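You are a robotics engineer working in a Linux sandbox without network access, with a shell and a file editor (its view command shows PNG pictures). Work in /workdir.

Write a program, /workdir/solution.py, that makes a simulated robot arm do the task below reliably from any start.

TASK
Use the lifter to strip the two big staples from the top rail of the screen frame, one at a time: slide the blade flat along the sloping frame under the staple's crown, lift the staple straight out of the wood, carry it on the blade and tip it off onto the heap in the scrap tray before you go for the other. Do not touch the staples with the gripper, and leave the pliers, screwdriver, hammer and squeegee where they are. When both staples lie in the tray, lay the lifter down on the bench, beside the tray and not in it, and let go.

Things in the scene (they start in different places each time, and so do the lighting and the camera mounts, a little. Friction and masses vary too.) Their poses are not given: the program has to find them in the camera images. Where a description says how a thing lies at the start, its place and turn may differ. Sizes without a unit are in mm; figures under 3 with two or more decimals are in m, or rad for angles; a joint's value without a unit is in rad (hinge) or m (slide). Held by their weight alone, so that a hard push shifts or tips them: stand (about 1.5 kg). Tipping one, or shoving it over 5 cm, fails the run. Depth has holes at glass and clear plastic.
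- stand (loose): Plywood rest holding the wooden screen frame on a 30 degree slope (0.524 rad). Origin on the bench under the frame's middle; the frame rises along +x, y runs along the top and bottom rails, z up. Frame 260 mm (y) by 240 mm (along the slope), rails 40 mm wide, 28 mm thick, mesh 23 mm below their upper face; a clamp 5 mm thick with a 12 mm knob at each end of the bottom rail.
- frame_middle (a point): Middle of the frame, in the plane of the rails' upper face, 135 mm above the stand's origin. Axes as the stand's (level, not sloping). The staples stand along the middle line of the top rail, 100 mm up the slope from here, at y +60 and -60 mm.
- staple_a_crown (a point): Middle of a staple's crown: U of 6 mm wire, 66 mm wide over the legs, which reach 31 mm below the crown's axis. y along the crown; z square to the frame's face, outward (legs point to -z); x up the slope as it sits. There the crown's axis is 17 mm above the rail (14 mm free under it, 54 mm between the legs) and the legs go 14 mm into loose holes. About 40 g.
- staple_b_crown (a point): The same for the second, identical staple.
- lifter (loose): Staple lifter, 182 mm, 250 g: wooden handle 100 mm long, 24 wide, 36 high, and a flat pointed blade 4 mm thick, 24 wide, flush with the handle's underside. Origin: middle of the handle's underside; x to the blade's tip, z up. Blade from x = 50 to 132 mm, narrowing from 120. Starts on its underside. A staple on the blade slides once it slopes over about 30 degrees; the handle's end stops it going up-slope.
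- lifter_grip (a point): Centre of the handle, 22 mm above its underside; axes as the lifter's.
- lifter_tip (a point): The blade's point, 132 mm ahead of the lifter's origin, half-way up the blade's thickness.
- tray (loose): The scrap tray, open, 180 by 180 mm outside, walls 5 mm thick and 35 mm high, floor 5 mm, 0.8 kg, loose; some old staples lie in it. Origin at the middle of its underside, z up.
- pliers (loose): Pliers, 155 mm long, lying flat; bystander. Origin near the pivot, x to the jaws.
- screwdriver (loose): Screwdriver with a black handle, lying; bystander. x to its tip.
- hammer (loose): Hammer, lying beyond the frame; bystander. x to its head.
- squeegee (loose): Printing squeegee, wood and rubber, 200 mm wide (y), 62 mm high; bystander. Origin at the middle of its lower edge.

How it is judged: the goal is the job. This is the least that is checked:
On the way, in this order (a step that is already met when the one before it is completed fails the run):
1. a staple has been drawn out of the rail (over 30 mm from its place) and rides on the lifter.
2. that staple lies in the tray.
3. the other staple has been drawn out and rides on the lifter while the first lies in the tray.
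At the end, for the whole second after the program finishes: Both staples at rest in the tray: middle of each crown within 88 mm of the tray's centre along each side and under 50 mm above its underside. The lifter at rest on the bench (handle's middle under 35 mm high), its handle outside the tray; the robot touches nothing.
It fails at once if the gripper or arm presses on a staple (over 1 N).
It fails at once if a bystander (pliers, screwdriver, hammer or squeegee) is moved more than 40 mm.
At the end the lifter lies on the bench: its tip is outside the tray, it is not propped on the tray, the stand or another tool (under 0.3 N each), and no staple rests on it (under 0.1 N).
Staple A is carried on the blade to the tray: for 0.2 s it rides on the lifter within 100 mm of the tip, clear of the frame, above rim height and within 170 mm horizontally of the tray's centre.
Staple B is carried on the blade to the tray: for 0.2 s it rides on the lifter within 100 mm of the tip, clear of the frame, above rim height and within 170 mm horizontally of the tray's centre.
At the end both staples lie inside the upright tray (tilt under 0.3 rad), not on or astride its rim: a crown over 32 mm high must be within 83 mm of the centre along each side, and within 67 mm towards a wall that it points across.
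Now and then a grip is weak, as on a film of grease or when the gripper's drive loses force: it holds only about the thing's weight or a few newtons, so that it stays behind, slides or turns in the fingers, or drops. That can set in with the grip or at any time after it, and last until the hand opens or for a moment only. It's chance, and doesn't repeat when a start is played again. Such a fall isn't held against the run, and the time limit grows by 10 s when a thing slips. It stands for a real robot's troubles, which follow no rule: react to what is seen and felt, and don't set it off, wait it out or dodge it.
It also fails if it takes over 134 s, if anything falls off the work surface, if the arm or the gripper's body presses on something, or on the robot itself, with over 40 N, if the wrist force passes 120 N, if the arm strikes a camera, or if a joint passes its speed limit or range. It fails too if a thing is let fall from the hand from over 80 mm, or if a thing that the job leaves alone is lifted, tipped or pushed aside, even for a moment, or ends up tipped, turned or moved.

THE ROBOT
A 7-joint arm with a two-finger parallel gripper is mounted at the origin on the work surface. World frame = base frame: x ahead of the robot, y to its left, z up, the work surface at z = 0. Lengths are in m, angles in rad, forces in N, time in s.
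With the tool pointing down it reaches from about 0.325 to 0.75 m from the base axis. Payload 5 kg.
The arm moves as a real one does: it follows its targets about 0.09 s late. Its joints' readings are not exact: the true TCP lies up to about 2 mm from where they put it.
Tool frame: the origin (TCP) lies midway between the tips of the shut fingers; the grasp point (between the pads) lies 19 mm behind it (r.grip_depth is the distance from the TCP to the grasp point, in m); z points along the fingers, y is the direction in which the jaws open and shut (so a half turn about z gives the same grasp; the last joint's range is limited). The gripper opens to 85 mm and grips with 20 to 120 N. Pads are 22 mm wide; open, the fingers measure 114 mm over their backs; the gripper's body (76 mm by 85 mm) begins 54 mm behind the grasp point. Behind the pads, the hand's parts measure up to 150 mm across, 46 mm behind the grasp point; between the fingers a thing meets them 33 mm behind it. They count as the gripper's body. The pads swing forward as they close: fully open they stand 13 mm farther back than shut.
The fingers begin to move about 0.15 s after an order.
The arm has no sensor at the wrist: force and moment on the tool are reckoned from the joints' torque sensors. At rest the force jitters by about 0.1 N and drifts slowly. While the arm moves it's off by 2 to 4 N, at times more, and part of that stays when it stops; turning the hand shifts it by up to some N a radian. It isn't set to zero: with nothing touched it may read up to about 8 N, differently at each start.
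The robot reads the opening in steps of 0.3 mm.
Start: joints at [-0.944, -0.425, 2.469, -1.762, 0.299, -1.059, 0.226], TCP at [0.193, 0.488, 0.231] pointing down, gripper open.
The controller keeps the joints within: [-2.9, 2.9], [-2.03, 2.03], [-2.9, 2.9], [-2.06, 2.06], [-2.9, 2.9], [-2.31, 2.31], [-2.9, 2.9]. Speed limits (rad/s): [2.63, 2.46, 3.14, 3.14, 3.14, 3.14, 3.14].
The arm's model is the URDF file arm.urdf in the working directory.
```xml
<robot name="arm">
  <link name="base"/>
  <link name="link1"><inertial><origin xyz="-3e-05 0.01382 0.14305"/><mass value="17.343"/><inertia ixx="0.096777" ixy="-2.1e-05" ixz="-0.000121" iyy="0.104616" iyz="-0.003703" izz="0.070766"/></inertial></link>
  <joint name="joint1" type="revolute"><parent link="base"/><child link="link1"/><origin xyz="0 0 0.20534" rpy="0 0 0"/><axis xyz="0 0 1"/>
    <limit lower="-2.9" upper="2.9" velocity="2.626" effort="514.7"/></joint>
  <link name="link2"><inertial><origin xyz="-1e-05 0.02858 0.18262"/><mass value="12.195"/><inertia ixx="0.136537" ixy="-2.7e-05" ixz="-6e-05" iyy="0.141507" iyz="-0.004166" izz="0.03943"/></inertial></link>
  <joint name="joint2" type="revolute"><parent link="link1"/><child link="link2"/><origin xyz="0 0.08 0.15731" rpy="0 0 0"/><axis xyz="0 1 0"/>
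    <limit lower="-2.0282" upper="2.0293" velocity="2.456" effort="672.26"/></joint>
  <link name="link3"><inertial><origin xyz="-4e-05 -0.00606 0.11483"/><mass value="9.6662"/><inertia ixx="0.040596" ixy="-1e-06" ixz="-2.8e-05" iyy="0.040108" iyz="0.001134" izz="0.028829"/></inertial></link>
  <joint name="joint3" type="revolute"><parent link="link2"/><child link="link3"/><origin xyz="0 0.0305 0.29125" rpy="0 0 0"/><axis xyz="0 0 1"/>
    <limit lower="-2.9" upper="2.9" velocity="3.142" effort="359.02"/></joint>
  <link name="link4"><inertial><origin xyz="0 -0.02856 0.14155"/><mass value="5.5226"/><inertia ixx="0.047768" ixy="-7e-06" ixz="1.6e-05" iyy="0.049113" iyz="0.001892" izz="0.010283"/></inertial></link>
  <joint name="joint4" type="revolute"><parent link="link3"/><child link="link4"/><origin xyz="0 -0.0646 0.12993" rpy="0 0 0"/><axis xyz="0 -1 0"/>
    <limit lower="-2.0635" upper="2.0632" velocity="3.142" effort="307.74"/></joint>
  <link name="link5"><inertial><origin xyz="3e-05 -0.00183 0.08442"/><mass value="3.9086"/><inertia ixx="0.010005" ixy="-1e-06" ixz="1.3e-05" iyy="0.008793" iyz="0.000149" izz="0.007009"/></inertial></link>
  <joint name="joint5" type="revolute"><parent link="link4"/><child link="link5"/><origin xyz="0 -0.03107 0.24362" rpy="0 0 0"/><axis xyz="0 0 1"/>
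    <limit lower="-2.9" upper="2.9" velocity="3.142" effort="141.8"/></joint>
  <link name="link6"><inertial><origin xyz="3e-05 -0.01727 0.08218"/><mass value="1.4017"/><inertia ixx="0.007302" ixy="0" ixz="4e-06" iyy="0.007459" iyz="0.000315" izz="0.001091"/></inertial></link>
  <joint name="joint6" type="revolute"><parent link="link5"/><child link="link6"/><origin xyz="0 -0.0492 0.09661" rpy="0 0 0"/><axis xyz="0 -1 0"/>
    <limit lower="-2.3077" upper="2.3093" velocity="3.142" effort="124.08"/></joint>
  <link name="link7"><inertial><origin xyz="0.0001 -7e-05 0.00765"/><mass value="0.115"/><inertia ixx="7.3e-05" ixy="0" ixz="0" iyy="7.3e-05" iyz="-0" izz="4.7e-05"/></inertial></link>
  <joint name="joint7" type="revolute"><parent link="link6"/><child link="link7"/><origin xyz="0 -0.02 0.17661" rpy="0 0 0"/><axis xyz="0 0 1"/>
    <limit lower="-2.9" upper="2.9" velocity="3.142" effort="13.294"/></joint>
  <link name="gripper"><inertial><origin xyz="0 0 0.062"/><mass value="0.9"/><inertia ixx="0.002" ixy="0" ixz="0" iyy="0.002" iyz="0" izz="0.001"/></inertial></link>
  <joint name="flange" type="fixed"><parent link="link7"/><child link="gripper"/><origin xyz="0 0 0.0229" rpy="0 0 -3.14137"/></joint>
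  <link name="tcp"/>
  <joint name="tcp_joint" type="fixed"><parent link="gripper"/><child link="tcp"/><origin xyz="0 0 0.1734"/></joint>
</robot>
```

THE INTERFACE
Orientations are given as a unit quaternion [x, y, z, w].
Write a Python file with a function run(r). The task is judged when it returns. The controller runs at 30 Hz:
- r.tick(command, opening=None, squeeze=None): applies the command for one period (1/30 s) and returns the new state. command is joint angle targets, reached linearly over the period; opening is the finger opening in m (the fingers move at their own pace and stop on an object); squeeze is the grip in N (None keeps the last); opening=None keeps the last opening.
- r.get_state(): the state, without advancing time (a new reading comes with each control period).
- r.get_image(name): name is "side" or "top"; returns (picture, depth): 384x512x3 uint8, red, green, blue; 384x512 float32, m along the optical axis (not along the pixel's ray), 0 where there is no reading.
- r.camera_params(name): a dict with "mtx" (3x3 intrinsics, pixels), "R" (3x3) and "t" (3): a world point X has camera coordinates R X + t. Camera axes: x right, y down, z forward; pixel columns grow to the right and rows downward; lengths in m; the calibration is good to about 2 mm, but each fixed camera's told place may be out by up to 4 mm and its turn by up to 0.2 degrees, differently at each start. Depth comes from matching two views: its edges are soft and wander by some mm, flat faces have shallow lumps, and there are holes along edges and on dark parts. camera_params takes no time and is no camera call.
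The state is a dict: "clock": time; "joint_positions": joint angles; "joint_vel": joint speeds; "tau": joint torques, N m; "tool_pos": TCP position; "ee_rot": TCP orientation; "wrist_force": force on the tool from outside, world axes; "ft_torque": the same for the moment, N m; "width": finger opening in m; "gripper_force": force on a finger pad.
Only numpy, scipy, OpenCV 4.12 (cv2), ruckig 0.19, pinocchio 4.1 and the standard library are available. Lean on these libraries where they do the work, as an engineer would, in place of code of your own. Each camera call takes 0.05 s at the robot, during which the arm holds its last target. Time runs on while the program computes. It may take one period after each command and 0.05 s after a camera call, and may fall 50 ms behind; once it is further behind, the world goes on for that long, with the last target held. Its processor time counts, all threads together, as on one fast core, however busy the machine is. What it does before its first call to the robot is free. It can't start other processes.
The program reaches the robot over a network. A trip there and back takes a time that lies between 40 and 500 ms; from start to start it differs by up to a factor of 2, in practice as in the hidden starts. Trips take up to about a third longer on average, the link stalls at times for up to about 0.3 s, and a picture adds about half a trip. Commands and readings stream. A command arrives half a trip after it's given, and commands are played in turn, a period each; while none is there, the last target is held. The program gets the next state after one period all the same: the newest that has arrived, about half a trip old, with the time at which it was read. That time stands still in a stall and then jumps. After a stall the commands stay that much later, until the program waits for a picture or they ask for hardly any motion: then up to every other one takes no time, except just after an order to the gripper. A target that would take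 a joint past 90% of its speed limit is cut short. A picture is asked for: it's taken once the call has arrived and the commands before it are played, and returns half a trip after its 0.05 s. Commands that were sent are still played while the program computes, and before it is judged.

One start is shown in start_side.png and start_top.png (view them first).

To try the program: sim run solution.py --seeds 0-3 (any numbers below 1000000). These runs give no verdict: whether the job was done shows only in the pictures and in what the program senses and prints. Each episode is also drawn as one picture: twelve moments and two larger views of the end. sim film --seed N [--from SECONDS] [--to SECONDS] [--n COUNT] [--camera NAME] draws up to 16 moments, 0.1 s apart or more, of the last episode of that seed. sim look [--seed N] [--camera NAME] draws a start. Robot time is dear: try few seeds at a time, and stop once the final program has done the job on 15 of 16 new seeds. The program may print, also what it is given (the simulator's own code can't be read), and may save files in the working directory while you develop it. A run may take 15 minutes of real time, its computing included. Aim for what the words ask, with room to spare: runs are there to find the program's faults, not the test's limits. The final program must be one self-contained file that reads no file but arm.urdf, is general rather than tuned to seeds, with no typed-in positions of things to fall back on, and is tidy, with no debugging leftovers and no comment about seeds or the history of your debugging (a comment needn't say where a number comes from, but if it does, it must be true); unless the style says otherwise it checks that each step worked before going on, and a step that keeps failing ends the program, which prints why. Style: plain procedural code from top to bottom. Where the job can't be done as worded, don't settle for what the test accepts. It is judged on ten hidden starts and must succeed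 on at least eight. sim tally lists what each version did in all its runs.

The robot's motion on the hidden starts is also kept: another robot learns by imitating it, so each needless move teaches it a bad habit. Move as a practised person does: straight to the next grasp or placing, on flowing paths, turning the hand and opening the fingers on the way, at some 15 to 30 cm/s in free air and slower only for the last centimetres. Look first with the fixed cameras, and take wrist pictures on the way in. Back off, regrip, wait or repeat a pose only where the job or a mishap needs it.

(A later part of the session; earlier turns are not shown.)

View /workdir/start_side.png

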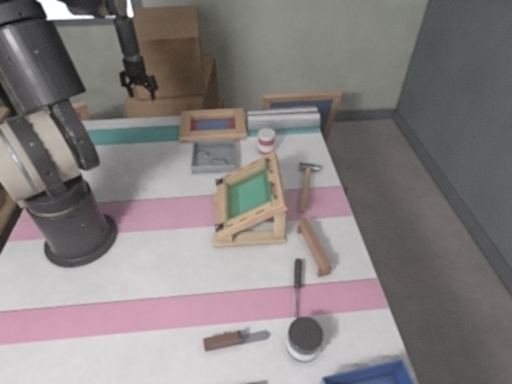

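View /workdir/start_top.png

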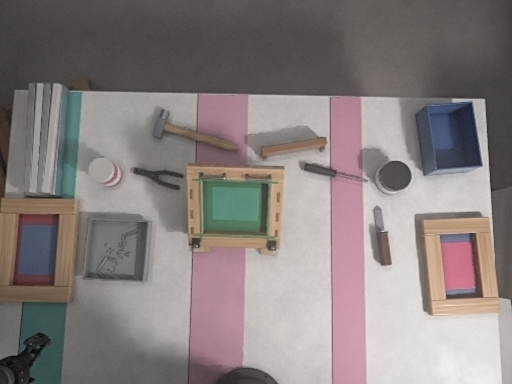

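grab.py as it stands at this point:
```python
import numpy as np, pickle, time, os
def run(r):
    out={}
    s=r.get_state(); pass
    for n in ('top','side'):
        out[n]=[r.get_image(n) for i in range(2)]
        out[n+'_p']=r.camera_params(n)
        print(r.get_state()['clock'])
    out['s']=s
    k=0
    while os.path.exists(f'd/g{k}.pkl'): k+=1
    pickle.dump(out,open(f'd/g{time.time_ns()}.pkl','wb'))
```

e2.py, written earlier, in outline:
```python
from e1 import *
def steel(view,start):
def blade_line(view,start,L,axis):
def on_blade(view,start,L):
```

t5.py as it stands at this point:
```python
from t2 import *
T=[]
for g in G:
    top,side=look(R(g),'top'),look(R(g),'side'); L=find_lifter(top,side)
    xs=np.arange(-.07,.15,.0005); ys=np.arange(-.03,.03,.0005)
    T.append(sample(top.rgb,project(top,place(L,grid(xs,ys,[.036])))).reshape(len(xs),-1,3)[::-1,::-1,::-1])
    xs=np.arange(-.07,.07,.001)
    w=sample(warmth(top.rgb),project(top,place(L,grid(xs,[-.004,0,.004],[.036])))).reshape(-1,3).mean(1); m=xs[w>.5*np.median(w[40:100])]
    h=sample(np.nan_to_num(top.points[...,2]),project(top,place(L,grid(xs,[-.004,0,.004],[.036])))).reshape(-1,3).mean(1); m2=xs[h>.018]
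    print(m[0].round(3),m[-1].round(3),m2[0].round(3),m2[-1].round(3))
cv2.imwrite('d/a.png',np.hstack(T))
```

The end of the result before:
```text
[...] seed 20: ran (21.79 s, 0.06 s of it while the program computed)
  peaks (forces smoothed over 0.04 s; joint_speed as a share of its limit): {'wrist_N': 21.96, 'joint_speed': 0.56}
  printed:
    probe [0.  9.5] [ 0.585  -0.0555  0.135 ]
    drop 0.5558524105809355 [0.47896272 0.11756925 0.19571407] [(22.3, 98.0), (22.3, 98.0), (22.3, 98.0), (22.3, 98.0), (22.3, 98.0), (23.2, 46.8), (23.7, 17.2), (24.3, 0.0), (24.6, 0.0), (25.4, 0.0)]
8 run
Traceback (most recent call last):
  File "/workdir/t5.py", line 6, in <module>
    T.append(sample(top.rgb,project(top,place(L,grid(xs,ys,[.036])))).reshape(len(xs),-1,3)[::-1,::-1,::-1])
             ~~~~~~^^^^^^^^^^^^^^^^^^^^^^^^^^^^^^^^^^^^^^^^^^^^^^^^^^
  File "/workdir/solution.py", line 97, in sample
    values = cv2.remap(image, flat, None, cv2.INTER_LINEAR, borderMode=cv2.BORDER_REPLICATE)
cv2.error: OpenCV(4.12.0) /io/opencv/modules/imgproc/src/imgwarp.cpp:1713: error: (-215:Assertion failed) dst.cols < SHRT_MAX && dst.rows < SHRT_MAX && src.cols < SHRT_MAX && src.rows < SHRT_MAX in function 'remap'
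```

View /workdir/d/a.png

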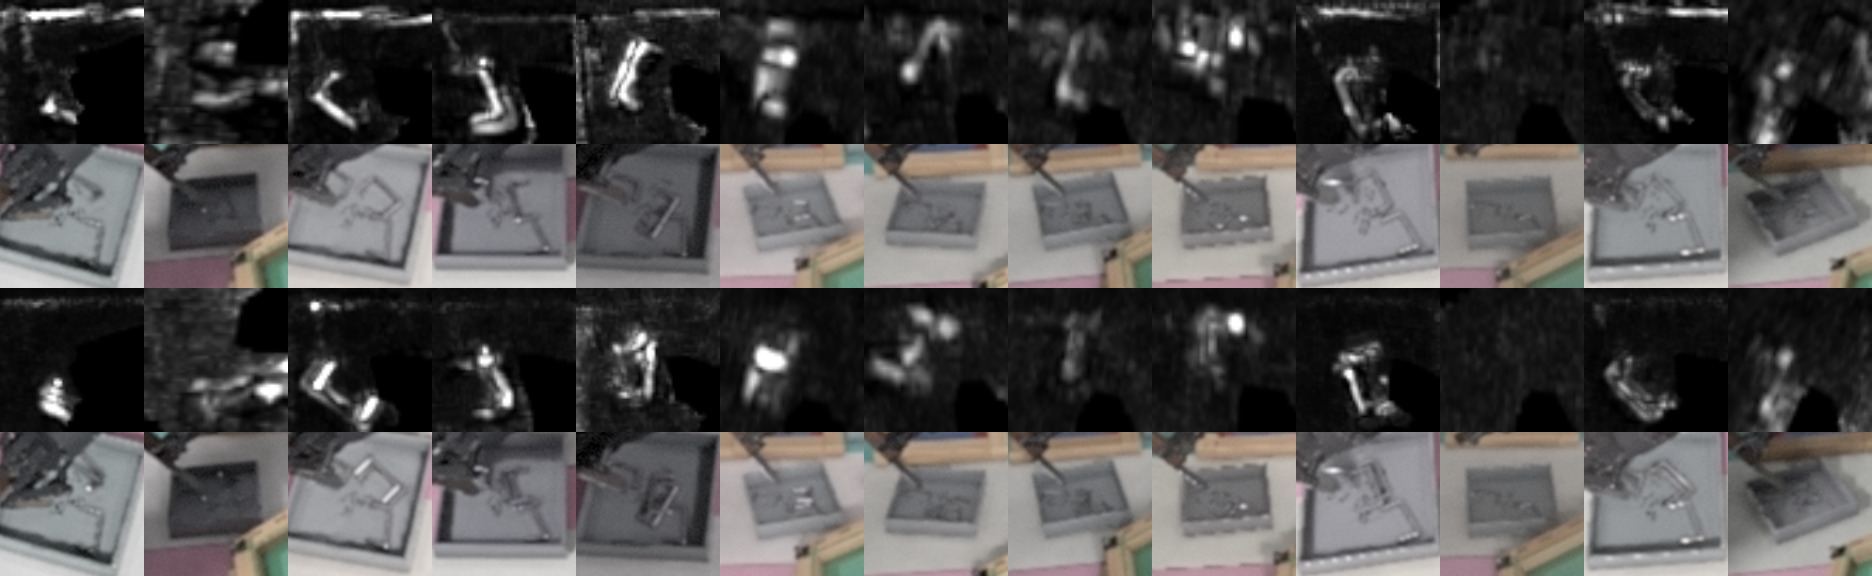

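```bash
cd /workdir; sed -i 's/\.0005)/.0008)/g' t5.py; sim run grab.py --seeds 17-17 >/dev/null; sed -i 's/L=find_lifter(top,side)/\n    try: L=find_lifter(top,side)\n    except Failure: print([(len(p),footprint(p),np.percentile(p[:,2],80)) for p,c in blobs(top,(top.points[...,2]>.016)\&(warmth(top.rgb)>.1),20)]); cv2.imwrite("d\/c.png",top.rgb[:,:,::-1]); continue/' t5.py; python3 t5.py
cat > e3.py <<'E'
from e2 import *
T=[]
for f in sorted(glob.glob('d/p*.pkl')):
    V,Ls,frame,tray=load(f); i=2
    D=pickle.load(open(f,'rb'))
    w=np.array([(s['clock'],s['width']*1000,s['gripper_force'],*s['tool_pos']*1000,*s['wrist_force']) for _,s in D['log']])
    print(frame.translation.round(3),(frame.inverse()*Ls[i]).translation*1000,'side',blade_line(V[i],V[0],Ls[i],2),'top',blade_line(V[i+1],V[1],Ls[i],1))
    if abs(frame.translation[0]-.5814)<.001: i0=np.argmax(w[:,2]>10); print(w[i0-2:i0+70:2])
    T.append(np.vstack([V[5].rgb[120:340,100:400,::-1],V[4].rgb[130:350,130:430,::-1]]))
T.append(T[0]*0)
cv2.imwrite('d/b.png',cv2.resize(np.vstack([np.hstack(T[:4]),np.hstack(T[4:8])]),None,fx=1.6,fy=1.6,interpolation=cv2.INTER_CUBIC))
E
python3 e3.py
```

View /workdir/d/a.png

View /workdir/d/b.png

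```text
-0.049 0.043 -0.05 0.048
-0.049 0.043 -0.05 0.046
-0.049 0.039 -0.054 0.049
-0.07 0.043 -0.053 0.048
-0.07 0.044 -0.045 0.045
-0.052 0.041 -0.056 0.042
-0.07 0.044 -0.05 0.046
-0.049 0.045 -0.047 0.048
-0.07 0.046 -0.051 0.048
-0.05 0.044 -0.051 0.047
-0.07 0.043 -0.049 0.047
-0.05 0.043 -0.047 0.047
-0.048 0.043 -0.051 0.047
-0.05 0.041 -0.048 0.047
[(4480, (array([0.65, 0.05]), 0.380760133266449, 0.31412574648857117, np.float64(0.21241988710474086)), np.float32(0.18113935)), (598, (array([ 0.78, -0.09]), 0.19973479211330414, 0.036813072860240936, np.float64(1.4372723539571577)), np.float32(0.05846584)), (4593, (array([0.45, 0.64]), 0.30878764390945435, 0.22946761548519135, np.float64(0.03250773020443011)), np.float32(0.031600475)), (4085, (array([ 0.41, -0.63]), 0.2851064205169678, 0.20826493203639984, np.float64(0.061489543316514586)), np.float32(0.0299371)), (104, (array([ 0.49, -0.39]), 0.07403663545846939, 0.017602261155843735, np.float64(0.5166222922277001)), np.float32(0.034045577))]
[ 0.63 -0.01  0.14] [-66.06  59.51   4.63] side [-4.94 -0.11  0.41  0.5 ] top [ 4.75 -0.01  0.66  0.16]
[ 0.58 -0.01  0.14] [-66.32 -59.68   4.39] side [ 1.42 -0.01  0.52  0.6 ] top [ 0.2  -0.01  0.77  0.09]
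[0.57 0.06 0.14] [-66.41 -59.62   4.39] side [-1.96 -0.01  0.52  0.53] top [ 1.27 -0.01  0.69  0.11]
[0.58 0.01 0.14] [-66.68  60.22   4.3 ] side [-3.23 -0.72  0.01  7.94] top [11.3  -0.2   0.01  7.54]
[[  5.55  32.92   0.   467.6  300.27   7.74   0.46  -0.09   2.13]
 [  5.62  23.71  28.71 467.62 300.27   7.78  -1.72   0.2    9.07]
 [  5.68  23.44  30.67 467.65 300.26   7.76  -0.18   0.62   6.51]
 [  5.76  22.32  97.81 467.74 300.26   7.93  -4.32   3.4   22.29]
 [  5.82  22.32  99.04 467.76 300.26   7.91  -0.17   0.04   4.58]
 [  5.87  23.44  42.66 467.74 300.25   7.87   0.11   0.14  -1.31]
 [  5.93  23.71  21.76 467.74 300.24   7.89   0.8    1.13   0.44]
 [  6.02  23.71  20.59 467.49 299.75   8.24   0.94   1.72  -0.62]
 [  6.08  23.71  19.22 467.3  298.1   10.3    0.22   1.09  -1.01]
 [  6.15  23.71  16.19 467.13 296.32  15.5   -0.72   0.75  -1.46]
 [  6.2   23.71  12.98 467.17 295.29  22.17  -0.96   0.34  -2.16]
 [  6.29  19.25   0.   468.18 295.04  39.2   -0.58   1.03  -0.56]
 [  6.34  11.16   0.   468.92 293.95  50.19  -1.3    0.21   1.63]
 [  6.42   0.56   0.   469.9  290.61  68.52   0.17   1.75  -0.35]
 [  6.48   0.     0.   471.09 286.67  85.87   0.51   0.91  -0.43]
 [  6.54   0.     0.   472.42 282.26 101.03  -0.29   1.72   0.98]
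 [  6.59   0.     0.   473.7  277.56 113.56  -1.24   1.09   0.98]
 [  6.68   0.     0.   476.29 266.55 134.78   1.49  -0.05   0.26]
 [  6.75   0.     0.   478.23 257.07 148.72  -0.58  -1.03   0.96]
 [  6.82   0.     0.   480.4  246.41 161.47  -1.68   0.89   1.06]
 [  6.87   0.     0.   482.29 237.52 170.25  -0.89   0.88   1.06]
 [  6.95   0.     0.   485.88 221.15 183.24  -0.33   0.35   2.67]
 [  7.01   0.     0.   488.67 208.73 190.97   0.24   0.03   0.35]
 [  7.08   0.     0.   492.49 191.86 198.96  -0.53   1.5   -0.21]
 [  7.14   0.     0.   495.59 178.24 203.46  -1.08   0.37   1.29]
 [  7.22   0.     0.   499.67 159.89 206.82  -0.29   0.4    0.99]
 [  7.28   0.     0.   503.3  144.16 207.04  -1.67   0.55   0.65]
 [  7.36   0.     0.   507.25 127.32 203.92  -0.63  -0.08  -0.03]
 [  7.39   0.     0.   508.89 120.27 201.34  -1.67   1.13   1.47]
 [  7.48   0.     0.   512.7  102.91 190.65  -1.3    1.08   1.38]
 [  7.53   0.     0.   514.2   94.88 183.03  -1.05  -1.53   0.3 ]
 [  7.62   0.     0.   515.6   83.84 168.7    0.51  -0.26   0.48]
 [  7.67   0.     0.   515.89  78.73 159.98  -1.75   0.51   0.09]
 [  7.75   0.     0.   516.17  72.95 147.    -1.08   0.81  -0.1 ]
 [  7.83   0.     0.   516.93  70.5  138.08  -0.94  -0.39  -1.02]
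 [  7.89   0.     0.   518.34  69.86 132.51   1.71   2.3    1.18]]
[ 0.59 -0.07  0.14] [-66.64  60.34   4.35] side [2.42 0.01 0.41 0.21] top [ 4.18 -0.    0.68  0.08]
[ 0.58 -0.06  0.14] [-66.7   59.94   4.35] side [-5.49  0.01  0.48  0.18] top [-2.23 -0.01  0.75  0.09]
[0.61 0.04 0.14] [-66.4  -59.94   4.52] side [ 1.56 -0.06  0.45  0.73] top [1.27 0.   0.75 0.11]
[ WARN:0@0.531] global loadsave.cpp:1063 imwrite_ Unsupported depth image for selected encoder is fallbacked to CV_8U.
[ WARN:0@0.891] global loadsave.cpp:1063 imwrite_ Unsupported depth image for selected encoder is fallbacked to CV_8U.
```

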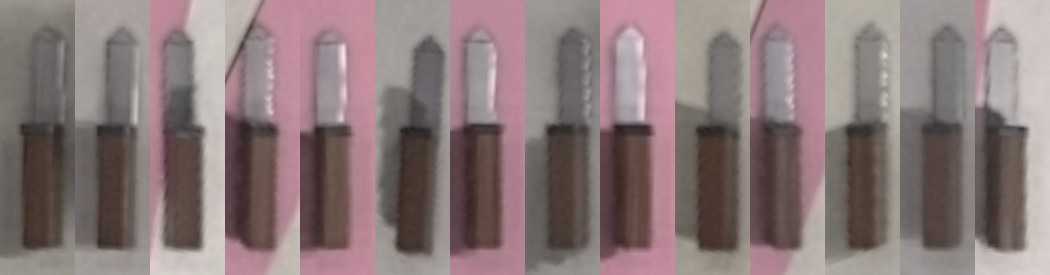

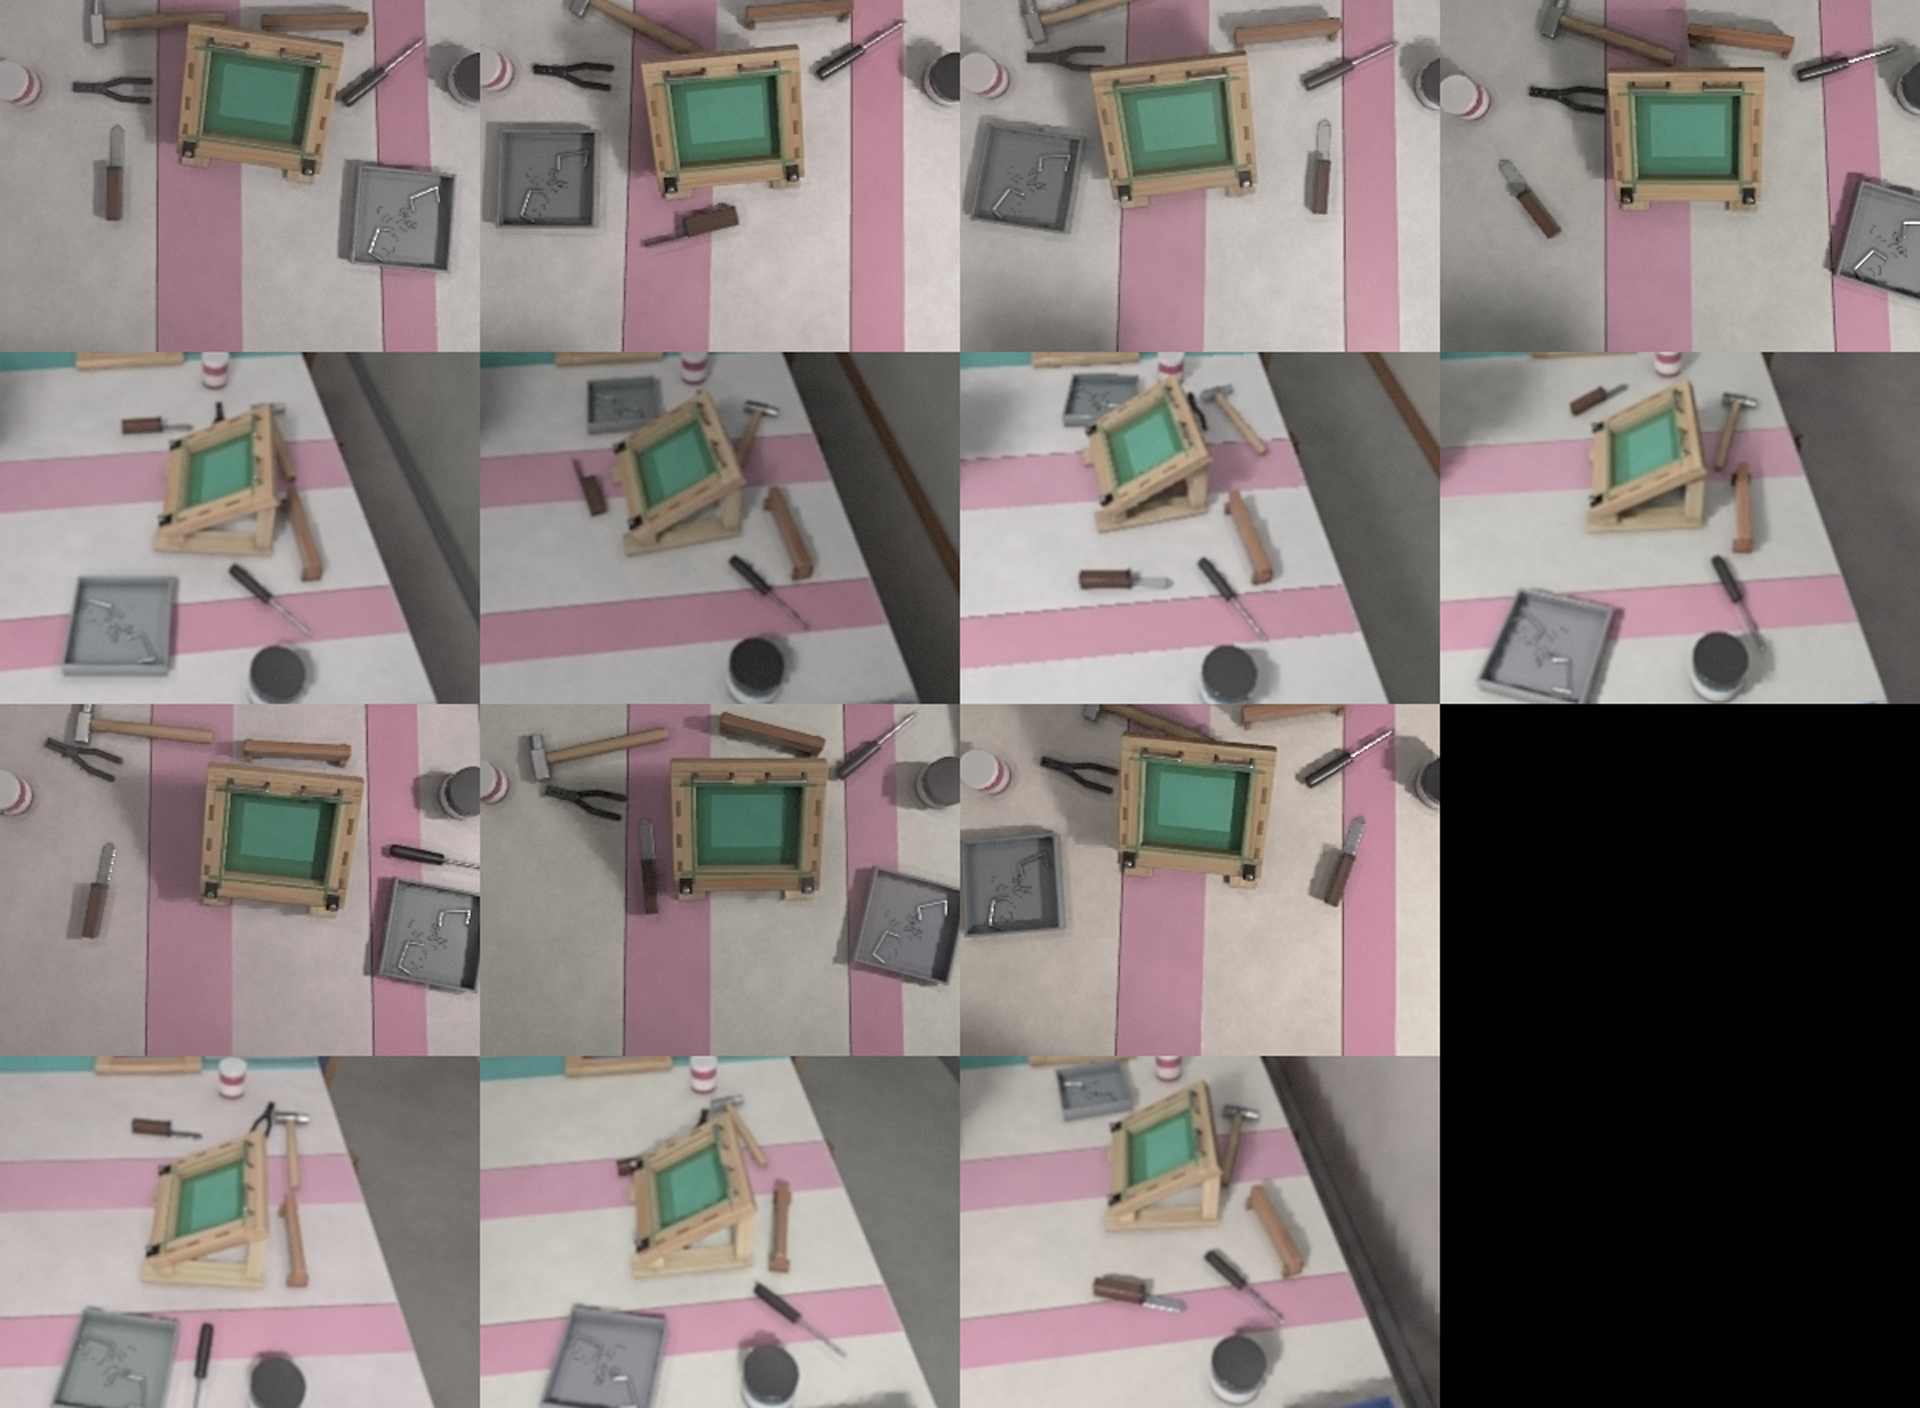

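```bash
cd /workdir; cat > e4.py <<'E'
from e2 import *
T=[]
for f in sorted(glob.glob('d/p*.pkl')):
    V,Ls,frame,tray=load(f); i=2
    D=pickle.load(open(f,'rb')); hold=pin.SE3(D['hold']); t0=D['pics'][3][4]['clock']
    print(frame.translation.round(3),heading(frame))
    w=np.array([(s['clock'],s['width']*1000,s['gripper_force'],*place(frame.inverse()*tool_pose(s['joint_positions'])*hold.inverse(),[TIP,0,0])*1000,*(s['wrist_force']@frame.rotation),s['ft_torque']@frame.rotation[:,1]) for _,s in D['log']])
    if w[-1,0]<23: print(w[(w[:,0]>t0)&(w[:,0]<t0+4)][::5])
    a=w[(w[:,0]<t0)]; a=a[np.argmax(a[:,2]>80):]; print('min force',a[:,2].min(),a[:,1].min())
    T.append(np.vstack([draw(V[j],[(BL,Ls[2])],place(Ls[2],[.08,0,0]),27,5) for j in (2,3)]))
cv2.imwrite('d/a.png',np.hstack(T))
E
python3 e4.py
```

View /workdir/d/a.png

```text
[ 0.63 -0.01  0.14] -0.14147246354811308
[[  9.04  22.04 104.62  65.94  59.59   4.82  -3.63   3.49  20.12   2.29]
 [  9.21  22.04 104.62  65.95  59.59   4.83  -3.52   3.39  19.94   2.29]
 [  9.37  22.04 104.62  65.94  59.6    4.82  -3.88   3.57  19.79   2.28]
 [  9.53  22.04 104.51  65.94  59.62   4.81  -3.68   1.43  19.91   2.26]
 [  9.7   22.04 102.51  69.28  60.39   4.85  -2.74   5.16   3.35   1.43]
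 [  9.88  22.04 101.92  79.06  60.63   4.91  -1.02   6.22   0.16   0.89]
 [ 10.05  22.04 101.25  86.97  59.87   3.78  -7.82   4.8   -4.1    2.12]
 [ 10.2   22.04 101.62  96.83  60.25   3.82  -2.91   5.75  -1.79   0.5 ]
 [ 10.38  22.04 101.6  106.75  60.35   3.96  -2.     5.21  -0.69   0.77]
 [ 10.54  22.04 101.6  116.6   60.39   3.91  -1.7    4.93  -1.47   0.65]
 [ 10.72  22.04 101.6  126.95  60.23   3.8   -1.74   5.14  -2.27   0.59]
 [ 10.88  22.04 101.6  136.5   60.12   3.89  -1.08   5.92  -2.59   0.5 ]
 [ 11.03  22.04 101.6  144.53  59.84   3.89  -1.91   6.34  -1.76   0.6 ]
 [ 11.21  22.04 101.6  149.34  59.39   3.79  -2.7    5.51  -1.42   0.67]
 [ 11.38  22.04 101.6  149.81  59.7    3.87  -2.94   5.93  -1.58   0.65]
 [ 11.54  22.04 101.6  149.86  59.75   3.88  -3.16   5.79  -1.74   0.65]
 [ 11.71  22.04 101.6  149.91  59.8    3.89  -3.37   5.72  -1.38   0.67]
 [ 11.87  22.04 101.6  149.93  59.81   3.9   -3.04   5.71  -1.39   0.65]
 [ 12.04  22.04 101.6  150.2   60.22   3.77  -2.81   5.16  -2.38   0.53]
 [ 12.19  22.04 101.65 149.81  60.49   3.07  -2.36   5.09  -0.65   0.39]
 [ 12.38  22.04 101.79 149.78  60.4    2.95  -3.65   6.7    0.47   0.6 ]
 [ 12.54  22.04 101.82 149.84  60.17   2.93  -3.7    6.99   0.87   0.53]
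 [ 12.72  22.04 102.24 149.97  60.09   2.48  -5.86   6.53   4.15   0.72]
 [ 12.87  22.04 102.92 149.8   60.02   1.9   -4.57   6.84   9.35   0.48]]
min force 16.280036866664886 22.041
[ 0.58 -0.01  0.14] 0.11471177238657032
min force 97.21591114997864 22.32
[0.57 0.06 0.14] 0.12524874842201908
min force 95.9881603717804 22.32
[0.58 0.01 0.14] -0.017840726688443696
min force 0.0 0.0
[ 0.59 -0.07  0.14] -0.10931237588601454
[[  9.02  22.32  97.99  65.06  60.12   4.07  -1.13  -1.78  -0.25   0.56]
 [  9.19  22.32  97.99  64.97  60.08   3.98  -0.93  -1.9   -0.21   0.55]
 [  9.33  22.32  97.99  64.99  60.07   3.99  -1.23  -1.93  -0.13   0.56]
 [  9.52  22.32  97.99  66.02  60.54   4.01  -1.6   -1.61  -0.42   0.55]
 [  9.69  22.32  97.99  71.4   60.61   4.03  -0.31  -2.03   0.62   0.64]
 [  9.86  22.32  97.99  80.73  60.22   3.97   0.78  -2.21   0.81   0.66]
 [ 10.02  22.32  97.99  90.15  59.94   3.91   0.96  -2.95  -0.75   0.57]
 [ 10.18  22.32  97.99  99.51  59.99   3.91  -0.42  -2.95  -0.6    0.55]
 [ 10.34  22.32  97.99 109.07  60.2    3.95  -1.91  -3.72   1.03   0.59]
 [ 10.51  22.32  97.99 119.04  60.08   3.93   1.    -0.2    0.25   0.64]
 [ 10.68  22.32  97.99 129.53  60.07   3.92  -0.45  -1.5    0.05   0.59]
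 [ 10.85  22.32  97.99 139.4   60.06   3.92  -1.34  -0.89  -1.25   0.47]
 [ 11.02  22.32  97.99 146.97  59.72   3.85   0.05  -3.34  -0.35   0.56]
 [ 11.18  22.32  97.99 149.57  59.63   3.84  -0.23  -3.72   0.32   0.59]
 [ 11.34  22.32  97.99 149.78  59.72   3.91   0.02  -3.6    0.27   0.61]
 [ 11.53  22.32  97.99 149.87  59.79   3.92  -0.3   -3.3    0.26   0.61]
 [ 11.68  22.32  97.99 149.92  59.81   3.93  -0.08  -3.32   0.43   0.61]
 [ 11.86  22.32  97.99 150.01  59.87   3.94   0.18  -3.28   0.6    0.66]
 [ 12.03  22.32  97.99 150.19  60.43   3.46   0.82  -2.94   1.19   0.69]
 [ 12.19  22.32  97.99 149.83  60.23   2.91   0.81  -2.96   0.76   0.68]
 [ 12.36  22.32  97.99 149.87  60.     2.89   1.1   -2.7    0.84   0.68]
 [ 12.53  22.32  97.99 149.94  60.01   2.87   1.05  -2.97   0.64   0.66]
 [ 12.69  22.32  99.71 149.98  60.06   2.21  -1.74  -0.61  13.77   0.63]
 [ 12.86  22.32 100.2  149.97  60.05   2.06  -2.03   0.61  17.2    0.62]]
min force 97.12961554527283 22.32
[ 0.58 -0.06  0.14] -0.006407603427698438
[[  8.81  22.32  98.    65.26  60.13   4.27   3.07  -1.86  -3.82   0.25]
 [  8.99  22.32  98.    64.98  60.07   3.99   2.68  -2.52  -3.59   0.27]
 [  9.17  22.32  98.    65.03  60.09   3.99   2.55  -2.46  -3.65   0.28]
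 [  9.33  22.32  98.    66.5   60.4    4.02   3.15  -2.08  -2.8    0.29]
 [  9.49  22.32  98.    71.5   60.42   4.03   4.23  -1.07  -3.22   0.21]
 [  9.67  22.32  98.    80.14  60.2    3.96   2.71  -1.68  -4.38   0.22]
 [  9.83  22.32  98.    90.16  60.07   3.94   2.23  -1.9   -3.24   0.31]
 [  9.99  22.32  98.    99.57  60.05   3.93   2.34  -1.93  -3.6    0.3 ]
 [ 10.15  22.32  98.   109.06  60.09   3.94   1.87  -0.73  -3.68   0.3 ]
 [ 10.32  22.32  98.   119.04  60.08   3.94   2.54  -0.63  -4.16   0.25]
 [ 10.49  22.32  98.   129.54  60.07   3.93   1.79  -1.93  -4.34   0.28]
 [ 10.64  22.32  98.   138.45  60.06   3.93   2.54  -1.42  -3.14   0.3 ]
 [ 10.82  22.32  98.   146.68  59.8    3.86   2.53  -2.3   -2.55   0.31]
 [ 11.    22.32  98.   149.62  59.73   3.86   2.09  -1.53  -2.55   0.34]
 [ 11.16  22.32  98.   149.74  59.79   3.88   1.54  -2.05  -2.07   0.39]
 [ 11.32  22.32  98.   149.83  59.84   3.9    1.48  -2.16  -1.78   0.4 ]
 [ 11.5   22.32  98.   149.89  59.87   3.91   1.42  -1.9   -2.3    0.38]
 [ 11.66  22.32  98.   149.96  59.91   3.92   1.49  -1.47  -2.14   0.4 ]
 [ 11.83  22.32  98.   150.21  60.37   3.43   1.44  -2.05  -2.55   0.37]
 [ 11.99  22.32  98.   149.83  60.16   2.88   1.27  -1.91  -2.     0.4 ]
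 [ 12.17  22.32  98.   149.86  60.02   2.87   1.24  -2.11  -2.32   0.4 ]
 [ 12.32  22.32  98.   149.93  60.03   2.86   0.89  -2.6   -2.03   0.42]
 [ 12.49  22.32  98.72 150.1   60.09   2.22  -0.01  -0.32   2.69   0.27]
 [ 12.66  22.32  99.66 149.98  60.09   1.9   -0.03   0.45   9.22   0.04]]
min force 97.57877826690674 22.32
[0.61 0.04 0.14] -0.08675144655486525
min force 97.48133540153503 22.32
```

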